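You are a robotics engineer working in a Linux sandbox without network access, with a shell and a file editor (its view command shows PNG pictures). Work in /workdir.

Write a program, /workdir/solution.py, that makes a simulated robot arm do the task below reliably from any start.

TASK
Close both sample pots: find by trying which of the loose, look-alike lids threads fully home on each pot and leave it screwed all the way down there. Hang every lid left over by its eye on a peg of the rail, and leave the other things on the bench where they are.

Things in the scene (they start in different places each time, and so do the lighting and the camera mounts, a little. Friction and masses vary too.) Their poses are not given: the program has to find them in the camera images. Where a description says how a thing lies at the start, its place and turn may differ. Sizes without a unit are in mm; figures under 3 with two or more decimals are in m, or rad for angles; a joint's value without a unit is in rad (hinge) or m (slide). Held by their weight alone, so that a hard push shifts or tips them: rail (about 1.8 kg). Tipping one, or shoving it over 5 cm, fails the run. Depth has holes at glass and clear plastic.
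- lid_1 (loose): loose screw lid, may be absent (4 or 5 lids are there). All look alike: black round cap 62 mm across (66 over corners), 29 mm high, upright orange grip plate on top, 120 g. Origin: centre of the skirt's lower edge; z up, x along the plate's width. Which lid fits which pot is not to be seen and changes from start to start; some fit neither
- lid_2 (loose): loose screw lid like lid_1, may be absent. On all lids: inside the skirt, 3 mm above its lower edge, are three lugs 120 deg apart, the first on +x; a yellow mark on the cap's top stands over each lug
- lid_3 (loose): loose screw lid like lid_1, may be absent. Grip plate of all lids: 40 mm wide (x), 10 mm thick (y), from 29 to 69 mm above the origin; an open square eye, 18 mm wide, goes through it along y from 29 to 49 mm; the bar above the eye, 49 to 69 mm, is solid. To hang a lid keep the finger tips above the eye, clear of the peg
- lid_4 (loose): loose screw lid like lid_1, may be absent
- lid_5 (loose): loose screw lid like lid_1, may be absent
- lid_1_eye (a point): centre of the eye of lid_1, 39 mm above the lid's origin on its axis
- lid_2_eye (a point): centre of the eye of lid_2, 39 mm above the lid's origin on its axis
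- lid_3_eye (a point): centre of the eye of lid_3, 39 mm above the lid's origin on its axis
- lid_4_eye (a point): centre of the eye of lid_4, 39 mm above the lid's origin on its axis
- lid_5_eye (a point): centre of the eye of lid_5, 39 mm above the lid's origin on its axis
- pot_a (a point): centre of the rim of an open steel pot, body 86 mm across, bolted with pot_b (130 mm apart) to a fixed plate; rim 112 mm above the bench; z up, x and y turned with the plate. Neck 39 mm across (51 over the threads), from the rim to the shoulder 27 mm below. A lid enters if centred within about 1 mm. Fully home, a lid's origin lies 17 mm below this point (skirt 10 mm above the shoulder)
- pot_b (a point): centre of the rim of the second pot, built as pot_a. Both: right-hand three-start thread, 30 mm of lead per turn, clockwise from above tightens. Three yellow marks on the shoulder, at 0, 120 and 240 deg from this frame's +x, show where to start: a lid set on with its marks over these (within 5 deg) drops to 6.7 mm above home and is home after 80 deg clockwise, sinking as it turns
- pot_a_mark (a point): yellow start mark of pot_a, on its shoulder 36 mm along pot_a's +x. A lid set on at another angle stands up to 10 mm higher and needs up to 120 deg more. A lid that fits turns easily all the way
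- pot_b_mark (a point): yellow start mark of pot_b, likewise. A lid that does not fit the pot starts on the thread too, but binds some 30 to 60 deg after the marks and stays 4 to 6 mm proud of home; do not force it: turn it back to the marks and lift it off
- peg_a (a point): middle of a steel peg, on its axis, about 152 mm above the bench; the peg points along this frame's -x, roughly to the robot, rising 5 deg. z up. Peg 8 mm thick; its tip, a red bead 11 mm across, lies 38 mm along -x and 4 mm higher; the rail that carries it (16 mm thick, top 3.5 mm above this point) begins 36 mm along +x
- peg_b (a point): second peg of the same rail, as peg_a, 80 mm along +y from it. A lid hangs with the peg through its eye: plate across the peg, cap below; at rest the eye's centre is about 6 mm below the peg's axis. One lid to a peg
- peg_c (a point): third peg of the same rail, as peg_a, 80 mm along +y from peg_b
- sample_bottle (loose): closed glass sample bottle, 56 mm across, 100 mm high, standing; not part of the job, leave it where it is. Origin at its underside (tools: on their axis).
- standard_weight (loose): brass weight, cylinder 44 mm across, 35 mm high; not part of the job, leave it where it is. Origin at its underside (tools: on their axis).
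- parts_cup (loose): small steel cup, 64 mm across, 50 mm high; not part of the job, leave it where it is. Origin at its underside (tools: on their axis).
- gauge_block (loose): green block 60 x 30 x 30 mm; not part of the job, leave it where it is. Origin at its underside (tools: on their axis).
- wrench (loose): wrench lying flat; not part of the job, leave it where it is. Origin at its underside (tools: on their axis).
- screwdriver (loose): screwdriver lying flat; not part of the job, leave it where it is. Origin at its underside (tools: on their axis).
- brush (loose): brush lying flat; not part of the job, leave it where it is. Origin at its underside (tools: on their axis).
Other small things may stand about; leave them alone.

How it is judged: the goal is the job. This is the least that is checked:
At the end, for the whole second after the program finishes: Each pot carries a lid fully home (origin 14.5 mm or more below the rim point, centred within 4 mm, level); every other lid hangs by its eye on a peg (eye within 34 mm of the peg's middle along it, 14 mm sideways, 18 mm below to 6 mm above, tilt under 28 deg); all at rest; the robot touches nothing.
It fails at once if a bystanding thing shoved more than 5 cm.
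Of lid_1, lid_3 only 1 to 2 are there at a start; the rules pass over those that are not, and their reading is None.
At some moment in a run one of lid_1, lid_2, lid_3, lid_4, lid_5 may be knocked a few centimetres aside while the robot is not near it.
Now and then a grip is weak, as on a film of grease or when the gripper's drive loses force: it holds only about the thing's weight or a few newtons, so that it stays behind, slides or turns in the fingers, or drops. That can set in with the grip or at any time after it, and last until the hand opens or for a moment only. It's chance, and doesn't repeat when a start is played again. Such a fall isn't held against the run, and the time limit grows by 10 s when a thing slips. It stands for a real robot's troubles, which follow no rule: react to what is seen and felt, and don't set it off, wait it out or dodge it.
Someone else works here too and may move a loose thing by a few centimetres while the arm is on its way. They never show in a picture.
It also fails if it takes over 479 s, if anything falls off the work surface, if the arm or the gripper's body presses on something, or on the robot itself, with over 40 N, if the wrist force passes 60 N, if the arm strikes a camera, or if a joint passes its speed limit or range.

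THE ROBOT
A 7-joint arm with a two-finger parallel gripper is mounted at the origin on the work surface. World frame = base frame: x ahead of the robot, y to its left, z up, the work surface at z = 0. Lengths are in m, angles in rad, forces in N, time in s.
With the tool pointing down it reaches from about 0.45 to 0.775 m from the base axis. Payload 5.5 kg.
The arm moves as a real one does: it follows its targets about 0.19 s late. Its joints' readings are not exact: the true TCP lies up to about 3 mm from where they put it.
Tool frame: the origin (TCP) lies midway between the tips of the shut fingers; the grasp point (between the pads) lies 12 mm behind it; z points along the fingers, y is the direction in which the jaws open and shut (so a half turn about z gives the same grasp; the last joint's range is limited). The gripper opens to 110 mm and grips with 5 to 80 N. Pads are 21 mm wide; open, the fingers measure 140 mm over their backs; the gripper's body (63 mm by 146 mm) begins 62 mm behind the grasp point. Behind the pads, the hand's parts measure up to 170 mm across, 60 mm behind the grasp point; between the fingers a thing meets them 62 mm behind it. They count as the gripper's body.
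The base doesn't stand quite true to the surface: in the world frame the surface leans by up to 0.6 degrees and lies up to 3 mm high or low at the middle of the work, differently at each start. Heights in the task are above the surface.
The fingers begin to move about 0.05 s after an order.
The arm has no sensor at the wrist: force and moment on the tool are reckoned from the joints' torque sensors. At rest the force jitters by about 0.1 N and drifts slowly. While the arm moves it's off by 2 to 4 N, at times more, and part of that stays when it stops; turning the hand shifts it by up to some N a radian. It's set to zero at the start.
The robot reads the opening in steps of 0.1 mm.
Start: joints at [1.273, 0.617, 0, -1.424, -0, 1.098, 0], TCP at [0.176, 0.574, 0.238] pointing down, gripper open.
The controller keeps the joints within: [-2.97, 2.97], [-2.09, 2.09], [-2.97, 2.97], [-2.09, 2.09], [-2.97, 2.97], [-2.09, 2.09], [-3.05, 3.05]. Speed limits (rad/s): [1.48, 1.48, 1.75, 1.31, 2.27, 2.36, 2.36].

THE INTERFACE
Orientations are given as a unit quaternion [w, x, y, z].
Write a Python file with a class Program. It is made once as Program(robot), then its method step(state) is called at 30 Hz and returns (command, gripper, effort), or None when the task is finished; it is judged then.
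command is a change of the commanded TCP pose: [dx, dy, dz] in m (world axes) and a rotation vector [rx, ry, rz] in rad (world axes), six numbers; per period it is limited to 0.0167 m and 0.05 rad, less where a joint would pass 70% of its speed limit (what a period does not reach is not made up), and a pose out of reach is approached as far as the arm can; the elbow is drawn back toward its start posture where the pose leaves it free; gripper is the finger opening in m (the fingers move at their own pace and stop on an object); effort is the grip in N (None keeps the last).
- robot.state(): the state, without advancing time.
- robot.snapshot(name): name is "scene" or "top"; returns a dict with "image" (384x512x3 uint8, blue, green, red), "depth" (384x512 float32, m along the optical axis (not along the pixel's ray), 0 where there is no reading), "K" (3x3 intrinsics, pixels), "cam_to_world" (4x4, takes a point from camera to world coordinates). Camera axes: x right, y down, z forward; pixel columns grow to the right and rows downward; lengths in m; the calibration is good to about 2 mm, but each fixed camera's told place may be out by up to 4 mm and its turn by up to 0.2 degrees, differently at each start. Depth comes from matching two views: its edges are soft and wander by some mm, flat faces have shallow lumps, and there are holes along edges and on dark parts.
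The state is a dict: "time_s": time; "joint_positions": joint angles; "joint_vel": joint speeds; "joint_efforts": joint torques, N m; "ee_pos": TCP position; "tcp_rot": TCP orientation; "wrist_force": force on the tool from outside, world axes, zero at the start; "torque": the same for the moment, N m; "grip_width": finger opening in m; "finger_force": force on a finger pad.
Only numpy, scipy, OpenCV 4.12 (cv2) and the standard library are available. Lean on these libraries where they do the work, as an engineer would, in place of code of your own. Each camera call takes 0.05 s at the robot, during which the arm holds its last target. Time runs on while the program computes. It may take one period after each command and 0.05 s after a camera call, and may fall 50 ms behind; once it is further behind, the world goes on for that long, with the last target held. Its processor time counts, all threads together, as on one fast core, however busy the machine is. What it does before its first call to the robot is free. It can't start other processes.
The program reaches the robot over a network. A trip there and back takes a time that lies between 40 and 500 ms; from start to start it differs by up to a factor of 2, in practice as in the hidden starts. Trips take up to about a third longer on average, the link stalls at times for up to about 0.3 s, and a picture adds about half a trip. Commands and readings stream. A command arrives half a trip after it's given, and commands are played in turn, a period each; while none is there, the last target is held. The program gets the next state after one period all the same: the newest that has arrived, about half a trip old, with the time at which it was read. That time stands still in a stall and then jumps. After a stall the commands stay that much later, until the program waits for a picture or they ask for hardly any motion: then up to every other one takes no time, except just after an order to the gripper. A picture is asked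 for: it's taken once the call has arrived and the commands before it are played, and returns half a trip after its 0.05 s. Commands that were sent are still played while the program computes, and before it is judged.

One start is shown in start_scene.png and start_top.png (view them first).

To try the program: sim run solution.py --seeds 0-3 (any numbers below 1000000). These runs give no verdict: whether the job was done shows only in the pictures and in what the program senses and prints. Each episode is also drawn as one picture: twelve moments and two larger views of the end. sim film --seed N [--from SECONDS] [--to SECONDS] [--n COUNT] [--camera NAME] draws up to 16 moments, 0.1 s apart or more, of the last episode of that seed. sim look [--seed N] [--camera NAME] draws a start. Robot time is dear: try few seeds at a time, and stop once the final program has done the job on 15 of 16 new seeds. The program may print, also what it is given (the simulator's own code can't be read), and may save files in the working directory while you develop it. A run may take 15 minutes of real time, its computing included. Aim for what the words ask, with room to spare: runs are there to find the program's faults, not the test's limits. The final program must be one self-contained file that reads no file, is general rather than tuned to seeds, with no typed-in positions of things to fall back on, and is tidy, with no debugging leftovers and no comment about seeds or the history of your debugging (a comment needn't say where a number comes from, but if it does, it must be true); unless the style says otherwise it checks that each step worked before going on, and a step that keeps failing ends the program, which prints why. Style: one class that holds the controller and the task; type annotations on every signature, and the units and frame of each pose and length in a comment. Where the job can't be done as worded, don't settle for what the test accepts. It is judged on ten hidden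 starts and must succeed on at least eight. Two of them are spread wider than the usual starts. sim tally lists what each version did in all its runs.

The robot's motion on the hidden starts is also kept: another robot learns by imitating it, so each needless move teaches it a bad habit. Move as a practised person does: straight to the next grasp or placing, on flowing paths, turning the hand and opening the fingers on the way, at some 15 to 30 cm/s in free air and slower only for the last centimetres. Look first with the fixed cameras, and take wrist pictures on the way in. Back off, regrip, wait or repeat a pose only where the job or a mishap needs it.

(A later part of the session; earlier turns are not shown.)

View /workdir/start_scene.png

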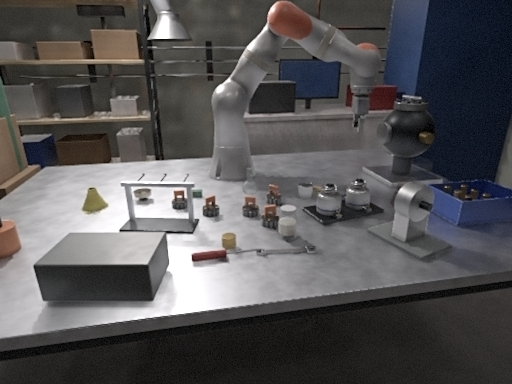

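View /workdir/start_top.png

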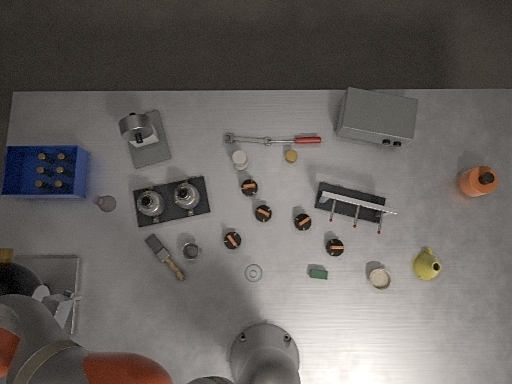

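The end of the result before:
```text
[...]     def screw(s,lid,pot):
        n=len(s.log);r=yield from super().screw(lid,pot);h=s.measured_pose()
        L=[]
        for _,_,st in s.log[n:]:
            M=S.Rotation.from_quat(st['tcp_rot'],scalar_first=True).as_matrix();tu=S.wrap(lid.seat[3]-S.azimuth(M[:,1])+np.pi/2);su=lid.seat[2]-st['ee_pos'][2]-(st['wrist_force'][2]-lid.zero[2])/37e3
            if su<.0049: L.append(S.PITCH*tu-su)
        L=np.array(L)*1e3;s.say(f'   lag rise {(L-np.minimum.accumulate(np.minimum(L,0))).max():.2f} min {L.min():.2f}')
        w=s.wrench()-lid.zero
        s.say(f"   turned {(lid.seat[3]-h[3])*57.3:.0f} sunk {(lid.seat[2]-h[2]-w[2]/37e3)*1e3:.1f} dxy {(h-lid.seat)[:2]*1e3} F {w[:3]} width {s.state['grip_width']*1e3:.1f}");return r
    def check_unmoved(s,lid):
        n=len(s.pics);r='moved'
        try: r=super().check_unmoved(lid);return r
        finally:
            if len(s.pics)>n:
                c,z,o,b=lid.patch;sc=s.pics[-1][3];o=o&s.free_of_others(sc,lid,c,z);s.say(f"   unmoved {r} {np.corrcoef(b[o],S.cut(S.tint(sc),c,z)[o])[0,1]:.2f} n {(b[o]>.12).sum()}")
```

```bash
cd /workdir && sed -n 1163,1196p solution.py; echo ......; sed -n '/def hang/,$p' solution.py; wc solution.py
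```

```bash
cd /workdir && time sim run dev.py --seeds 0-3
```

```text
        """Hand poses over the work area, the TCP `height` (m) up, with yaws from the line to the base."""
        poses = np.array([[*(reach * heading(angle)), height, angle + yaw, tilt] for reach, angle, yaw
                          in product(np.arange(0.49, 0.7, 0.04), np.arange(-0.6, 0.61, 0.08), yaws)])
        poses[:, 2] += bench_height(self.bench, poses)
        return poses

    def set_down(self, lid: Lid) -> Steps:
        """Let go of a badly held lid, on its pot or on a free spot, to be looked at and taken afresh."""
        height = GRIP_HEIGHT + max(self.grip_error, 0) + 0.005
        self.effort = CARRY_GRIP
        if not any(np.linalg.norm((self.aim(self.rim(pot, -0.012), 0) - self.target)[:3]) < 0.013 for pot in self.open_pots()):
            yaw = self.target[3] - azimuth(self.target)
            yield from self.travel(self.free_place(self.places(height, [yaw, yaw - np.sign(yaw)], 0), height), 0.0, 0.03)
            yield from self.wait(0.25)
        yield from self.abandon(lid, 0.05)

    def stand_up(self, lid: Lid) -> Steps:
        """Take a tipped lid by its cap and swing the hand over, so that the lid drops upright.

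        Where the hand cannot lean far enough toward the plate, the lid is first laid down anew.
        """
        grasp, before = self.cap_grasp(lid, TIPPED_CENTRE, lid.pose[2:], np.radians([45, 36, 20, 0, -20]))
        self.say("standing a tipped lid up")
        yield from self.take_by_cap(lid, grasp, before)
        toward_plate = np.sign(np.cos(grasp[3] - lid.pose[2]))
        yaws = np.radians([-120, -90, -60, 60, 90, 120])
        if toward_plate * grasp[4] > 0.6:
            goal = self.free_place(self.places(0.028, yaws, -toward_plate * np.radians(62)), 0.03)
        else:
            goal = self.free_place(self.places(TIPPED_CENTRE - 0.003, yaws, toward_plate * np.radians(45)), 0.03)
            goal[4] = grasp[4]
        yield from self.travel(goal, 0.05, 0.05)
        yield from self.wait(0.3)
        yield from self.abandon(lid, CAP_OPENING)
......
    def hang(self, lid: Lid, rise: float) -> Steps:
        """Thread the lid's eye onto a peg. The rail gives way easily, so a push on it ends the try."""
        trim = np.zeros(2)  # m along the plate and upward, after a miss
        for retry in ((0.004, 0), (-0.004, 0), (0, 0.004), (0, 0)):
            yaw = self.nearest_yaw(self.rail, self.rail[2] + np.pi / 2, np.pi)
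            peg = self.free_peg(yaw)
            yield from self.travel(self.on_peg(peg, STAND_OFF, yaw), rise)
            in_front = [place(self.bench, self.rail, part) for part in (*BEAD_PARTS, *PEG_PARTS, BAR)]
            sight = yield from self.sight_held_lid(lid, self.rail_shift, in_front)
            nudge = np.r_[trim[0] * heading(yaw), trim[1], 0, 0]
            if sight is not None:
                sideways, aside, above = sight
                nudge[:3] -= [*(0.8 * aside * sideways), above - np.clip(0.35 * above, -0.0012, 0.0012)]
            if self.grip_error < -0.005:
                self.doubt(lid, "the finger tips cover the eye")
            lined_up, past, rest = (self.on_peg(peg, along, yaw) + nudge for along in (-0.046, 0.002, HUNG))
            yield from self.follow(np.array([self.target, lined_up]), 0.04)
            reached = yield from self.creep(past, 0.013, self.wrist_gives, 0.25)
            if reached is None:
                yield from self.follow(np.array([self.target, rest - 0.0015 * UP]), 0.07)
                yield from self.wait(0.3)
                self.note_hung(lid, peg)
                return
            self.say("the eye missed the peg")
            trim, rise = np.array((0, -0.004) if reached < 0.028 else retry), 0.0  # early on, only the cap can strike
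            yield from self.follow(np.array([self.target, self.on_peg(peg, STAND_OFF, yaw) + nudge]), 0.1)
            yield from self.stand_aside(self.rail, 0.85)
            self.look()
        raise RuntimeError("the lid does not go onto the peg")
 1423 10047 79815 solution.py
```

```text
seed 0: ran (110.69 s, 2.16 s of it while the program computed)
  peaks (forces smoothed over 0.04 s; joint_speed as a share of its limit): {'wrist_N': 23.13, 'joint_speed': 0.53}; upsets: ['lid_2 knocked at 52.8 s']
  printed:
       0.9 s  4 lids found
       5.0 s     unmoved True 0.99 n 84
       8.7 s     sight [-2.1 -0.5] grip_error 0.0
      14.0 s     seated in 4.9 moved [  0.1   0.1 -11.3] errors [-0.9  0.8  1.   0.2 -0.2] seat_error 0.1 grip_error 0.0
      18.6 s     lag rise 0.26 min -0.27
      18.6 s     turned 124 sunk 7.3 dxy [-0.4 -1.3] F [ -2.  -19.4   6.6] width 10.2
      18.6 s  pot 0 is closed
      22.4 s     unmoved True 0.99 n 70
      26.9 s     sight [ 0.6 -0. ] grip_error 0.0
      33.5 s     seated in 6.0 moved [ -0.6   0.4 -10.6] errors [-1.3  0.4  1.   0.9  0.1] seat_error 0.1 grip_error -0.7
      35.5 s     lag rise 1.16 min -0.26
      35.5 s     turned 32 sunk 1.7 dxy [ 0.1 -0.1] F [ 0.6 -5.3 19.6] width 9.7
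      36.8 s  the lid does not fit pot 1
      41.8 s     sight [-1.7 -4.8] grip_error -0.7
      43.5 s  the eye missed the peg
      51.6 s     sight [-1.6 -4.7] grip_error -0.7
      55.2 s  the lid hangs on peg 0
      56.0 s  a lid is 66 mm from where it was
      60.0 s     unmoved True 0.98 n 33
      65.0 s     sight [0.5 0.8] grip_error 0.0
      71.0 s     seated in 5.6 moved [ -0.3   0.3 -11.3] errors [-1.3  0.4  1.1  1.3  0.1] seat_error 0.1 grip_error -1.4
      73.7 s     lag rise 0.27 min -1.15
      73.7 s     turned 67 sunk 6.8 dxy [-0.  -0.3] F [ 1.9 -8.6  4. ] width 10.7
      73.7 s  the grip slipped, taking the lid again
      76.9 s  the lid does not fit pot 1
      81.6 s     sight [-2.2 -2.7] grip_error -1.4
      85.2 s  the lid hangs on peg 1
      86.0 s  pulling a lid out of a tight place
      89.1 s     unmoved True 0.99 n 79
      97.9 s     sight [ 0.7 -4.2] grip_error 0.0
     102.2 s     seated in 3.9 moved [-0.6  0.1 -9. ] errors [-1.7  0.4  0.5  1.3  0.1] seat_error 0.1 grip_error 4.6
     106.7 s     lag rise 0.19 min -0.40
     106.7 s     turned 124 sunk 7.4 dxy [-1.  -0.4] F [ 9.  -7.7  4.3] width 9.9
     106.7 s  pot 1 is closed
     109.1 s  done: both pots are closed and the other lids hang on the rail
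    log 9_542
seed 1: ran (99.12 s, 1.57 s of it while the program computed)
  peaks (forces smoothed over 0.04 s; joint_speed as a share of its limit): {'wrist_N': 22.67, 'joint_speed': 0.48}; upsets: ['lid_4 knocked at 50.9 s']
  printed:
       0.8 s  4 lids found
       5.2 s     unmoved True 1.00 n 21
       9.0 s     sight [3.6 5. ] grip_error 0.0
      13.7 s     seated in 4.2 moved [  1.1  -0.9 -11.3] errors [ 3.1 -1.8 -1.3 -0.1  1.4] seat_error 0.1 grip_error 0.0
      15.1 s     lag rise 1.17 min -0.48
      15.1 s     turned 32 sunk 1.8 dxy [-0.1  0.6] F [-1.6 -2.8 22.3] width 9.7
      16.4 s  the lid does not fit pot 0
      21.7 s     seated in 3.9 moved [ -0.1  -0.1 -10.5] errors [ 3.  -2.1 -1.3 -0.3  1. ] seat_error 0.1 grip_error -0.6
      23.2 s     lag rise 1.19 min -0.16
      23.2 s     turned 33 sunk 1.6 dxy [-0.2  0.6] F [-2.3 -0.4 20.7] width 9.7
      24.4 s  the lid does not fit pot 1
      28.6 s     sight [ 4.1 -3.1] grip_error -0.6
      31.9 s  the lid hangs on peg 0
      35.0 s     unmoved True 0.99 n 57
      39.5 s     sight [-4.   4.1] grip_error 0.0
      44.3 s     seated in 4.3 moved [  0.6   0.2 -10.6] errors [ 4.4 -1.8  1.   0.9 -1. ] seat_error 0.1 grip_error -0.8
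      48.4 s     lag rise 0.22 min -0.15
      48.4 s     turned 113 sunk 7.2 dxy [ 7.5 -1.1] F [ -9.  -11.    9.2] width 10.6
      48.4 s  pot 0 is closed
      49.0 s     laden 0 0.74 holes 0.17
      51.9 s     unmoved True 0.99 n 84
      57.2 s     sight [6.  4.4] grip_error 0.0
      61.7 s     seated in 4.1 moved [  0.7   0.4 -10.7] errors [ 5.4 -3.8  3.6  1.7  1.2] seat_error 0.1 grip_error -0.9
      63.2 s     lag rise 1.13 min -0.08
      63.2 s     turned 32 sunk 1.5 dxy [0.4 0.9] F [-1.4 -2.7 19.7] width 9.7
      64.4 s  the lid does not fit pot 1
      68.7 s     sight [-0.7 -1.7] grip_error -0.9
      72.0 s  the lid hangs on peg 1
      72.7 s  pulling a lid out of a tight place
      75.8 s     unmoved True 0.96 n 22
      86.4 s     sight [3.2 4.4] grip_error 0.0
      90.8 s     seated in 4.1 moved [ -0.   -0.1 -10.8] errors [ 5.3 -4.2  3.9  1.5  1.7] seat_error 0.1 grip_error -1.0
      95.3 s     lag rise 0.25 min -0.03
      95.3 s     turned 124 sunk 6.9 dxy [0.4 3.3] F [-9.7 -3.8 12.5] width 10.0
      95.3 s  pot 1 is closed
      97.6 s  done: both pots are closed and the other lids hang on the rail
    log 7_499
seed 2: ran (113.72 s, 2.42 s of it while the program computed)
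  peaks (forces smoothed over 0.04 s; joint_speed as a share of its limit): {'wrist_N': 29.62, 'joint_speed': 0.5}; upsets: ['lid_2 was moved 19 mm at 40.3 s', 'lid_5 knocked at 58.8 s']
  printed:
       1.0 s  4 lids found
       6.0 s     unmoved True 0.98 n 45
      10.4 s     sight [-5.8 -0.3] grip_error 0.0
      16.0 s     seated in 5.1 moved [ -0.8  -0.7 -11.7] errors [-2.   2.3  0.9  0.1 -2.7] seat_error -0.3 grip_error 0.0
      17.6 s     lag rise 1.21 min -0.10
      17.6 s     turned 29 sunk 1.2 dxy [ 1.  -1.4] F [-2.8 -1.6 22. ] width 9.7
      18.9 s  the lid does not fit pot 0
      25.3 s     seated in 5.1 moved [ -0.2   0.3 -10. ] errors [-2.3  2.1  0.9  0.1 -2.9] seat_error -0.3 grip_error -0.1
      26.9 s     lag rise 1.19 min -0.14
      26.9 s     turned 31 sunk 1.4 dxy [ 0.8 -0.8] F [-5.  -5.4 22.3] width 9.7
      28.1 s  the lid does not fit pot 1
      33.5 s     sight [-0.2 -3.4] grip_error -0.1
      37.4 s  the lid hangs on peg 0
      41.0 s     unmoved moved 0.66 n 188
      41.0 s  mishap: the lid has been moved
      44.6 s  the rail has shifted
      44.6 s     laden 0 0.91 holes 0.05
      44.6 s  a lid is 19 mm from where it was
      48.8 s     unmoved True 0.98 n 41
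      52.8 s     sight [-2.2  0.1] grip_error 0.0
      57.7 s     seated in 4.5 moved [ 0.  -0.2 -9.8] errors [-1.5  2.5  1.8  0.6 -0. ] seat_error -0.3 grip_error 0.1
      62.3 s     lag rise 0.56 min -0.14
      62.3 s     turned 124 sunk 6.8 dxy [0.4 1.2] F [ -6.2 -11.6  15.5] width 10.2
      62.3 s  pot 0 is closed
      63.1 s  the rail has shifted
      63.1 s     laden 0 0.74 holes 0.25
      66.3 s     unmoved True 0.98 n 169
      71.6 s     sight [0.1 0.6] grip_error 0.0
      76.5 s     seated in 4.4 moved [-0.   0.  -9.9] errors [-1.3  2.8  1.9  0.8  0. ] seat_error -0.3 grip_error -0.0
      79.2 s     lag rise 0.33 min -1.49
      79.2 s     turned 70 sunk 7.2 dxy [0.2 2.3] F [  4.9 -14.4   4.3] width 10.6
      79.2 s  the grip slipped, taking the lid again
      82.5 s  the lid does not fit pot 1
      87.5 s     sight [-2.7 -1.2] grip_error -0.0
      91.2 s  the lid hangs on peg 1
      94.7 s     unmoved True 0.99 n 201
     100.3 s     sight [0.9 1. ] grip_error 0.0
     105.2 s     seated in 4.5 moved [ -0.8  -0.9 -10. ] errors [-1.8  2.6  1.8  0.5  0.5] seat_error -0.3 grip_error -0.1
     109.7 s     lag rise 0.37 min -0.11
     109.7 s     turned 124 sunk 6.8 dxy [-1.3  0.8] F [-4.1 -4.9 11.9] width 10.0
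     109.7 s  pot 1 is closed
     112.1 s  done: both pots are closed and the other lids hang on the rail
    log 8_497
seed 3: ran (124.02 s, 1.87 s of it while the program computed)
  peaks (forces smoothed over 0.04 s; joint_speed as a share of its limit): {'wrist_N': 23.63, 'joint_speed': 0.55}; upsets: ['lid_1 was moved 25 mm at 4.3 s', 'lid_5 knocked at 36.8 s']
  printed:
       0.7 s  5 lids found
       4.9 s     unmoved True 1.00 n 106
       8.7 s     sight [-5.5  1.6] grip_error 0.0
      14.7 s  mishap: the lid slid in the fingers
      17.8 s  a lid is 25 mm from where it was
      23.6 s     sight [-0.5  2.3] grip_error 0.0
      28.0 s     seated in 3.9 moved [  0.1  -0.  -11. ] errors [-2.5  3.   1.3  0.2 -0.1] seat_error 0.4 grip_error 0.0
      29.3 s     lag rise 1.26 min -0.19
      29.3 s     turned 29 sunk 1.3 dxy [0.3 0.4] F [-4.2  0.6 23. ] width 9.7
      30.5 s  the lid does not fit pot 0
      35.4 s     seated in 3.5 moved [-0.1 -0.2 -9.5] errors [-2.5  3.   1.   0.3 -0.1] seat_error 0.4 grip_error 0.3
      36.9 s     lag rise 1.19 min -0.28
      36.9 s     turned 33 sunk 1.7 dxy [0.4 0.2] F [-1.  -1.  19.9] width 9.7
      38.1 s  the lid does not fit pot 1
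      41.4 s     sight [3.8 1.9] grip_error 0.3
      44.6 s  the lid hangs on peg 2
      47.4 s     unmoved True 0.98 n 147
      51.3 s     sight [-2.3  1.8] grip_error 0.0
      55.4 s     seated in 3.6 moved [  0.1   0.  -10. ] errors [-2.2  3.7  1.4 -0.1  0.4] seat_error 0.4 grip_error -0.1
      56.7 s     lag rise 1.16 min -0.04
      56.7 s     turned 28 sunk 1.1 dxy [0.2 0.5] F [-3.1 -0.1 23.4] width 9.7
      57.9 s  the lid does not fit pot 0
      62.8 s     seated in 3.6 moved [ 0.1  0.  -9.7] errors [-2.1  3.8  1.4 -0.1  0.5] seat_error 0.4 grip_error 0.1
      67.3 s     lag rise 0.23 min -0.04
      67.3 s     turned 124 sunk 7.0 dxy [1.9 1.6] F [-0.  -0.3  6.3] width 10.0
      67.3 s  pot 1 is closed
      68.0 s  the rail has shifted
      68.0 s     laden 2 0.86 holes 0.12
      68.0 s  a lid is 73 mm from where it was
      71.0 s     unmoved True 1.00 n 231
      74.9 s     sight [-1.   2.1] grip_error 0.0
      79.0 s     seated in 3.6 moved [  0.1  -0.  -10. ] errors [-1.5  4.2  1.3 -0.  -0.1] seat_error 0.4 grip_error -0.1
      80.4 s     lag rise 1.17 min -0.10
      80.4 s     turned 30 sunk 1.3 dxy [0.4 0.2] F [-1.6  0.5 21.6] width 9.7
      81.6 s  the lid does not fit pot 0
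      85.3 s     sight [3.2 0.7] grip_error -0.1
      88.9 s  the lid hangs on peg 0
      89.6 s     laden 2 0.84 holes 0.15
      92.1 s     unmoved True 1.00 n 149
      96.4 s     sight [-0.8  2.3] grip_error 0.0
     100.5 s     seated in 3.6 moved [ 0.1  0.  -9.9] errors [-1.5  4.3  1.4 -0.1 -0.1] seat_error 0.4 grip_error -0.0
     104.9 s     lag rise 0.31 min -0.07
     104.9 s     turned 124 sunk 7.1 dxy [ 0.2 -0.1] F [ 2.6 -0.8  5.7] width 10.0
     104.9 s  pot 0 is closed
     105.6 s     laden 0 0.88 holes 0.12
     105.6 s     laden 2 0.85 holes 0.11
     105.6 s     laden 0 0.88 holes 0.12
     105.6 s  pulling a lid out of a tight place
     109.0 s     unmoved True 0.99 n 27
     116.8 s     sight [ 2.3 -1.1] grip_error 0.0
     120.1 s  the lid hangs on peg 1
     122.5 s  done: both pots are closed and the other lids hang on the rail
    log 10_556
seed 0 drawn, picture: /workdir/pics/film_27_0.png
seed 1 drawn, picture: /workdir/pics/film_27_1.png
seed 2 drawn, picture: /workdir/pics/film_27_2.png
seed 3 drawn, picture: /workdir/pics/film_27_3.png
4 run

real	4m34.596s
user	0m0.034s
sys	0m0.011s
```

View /workdir/pics/film_27_0.png

View /workdir/pics/film_27_1.png

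View /workdir/pics/film_27_2.png

View /workdir/pics/film_27_3.png

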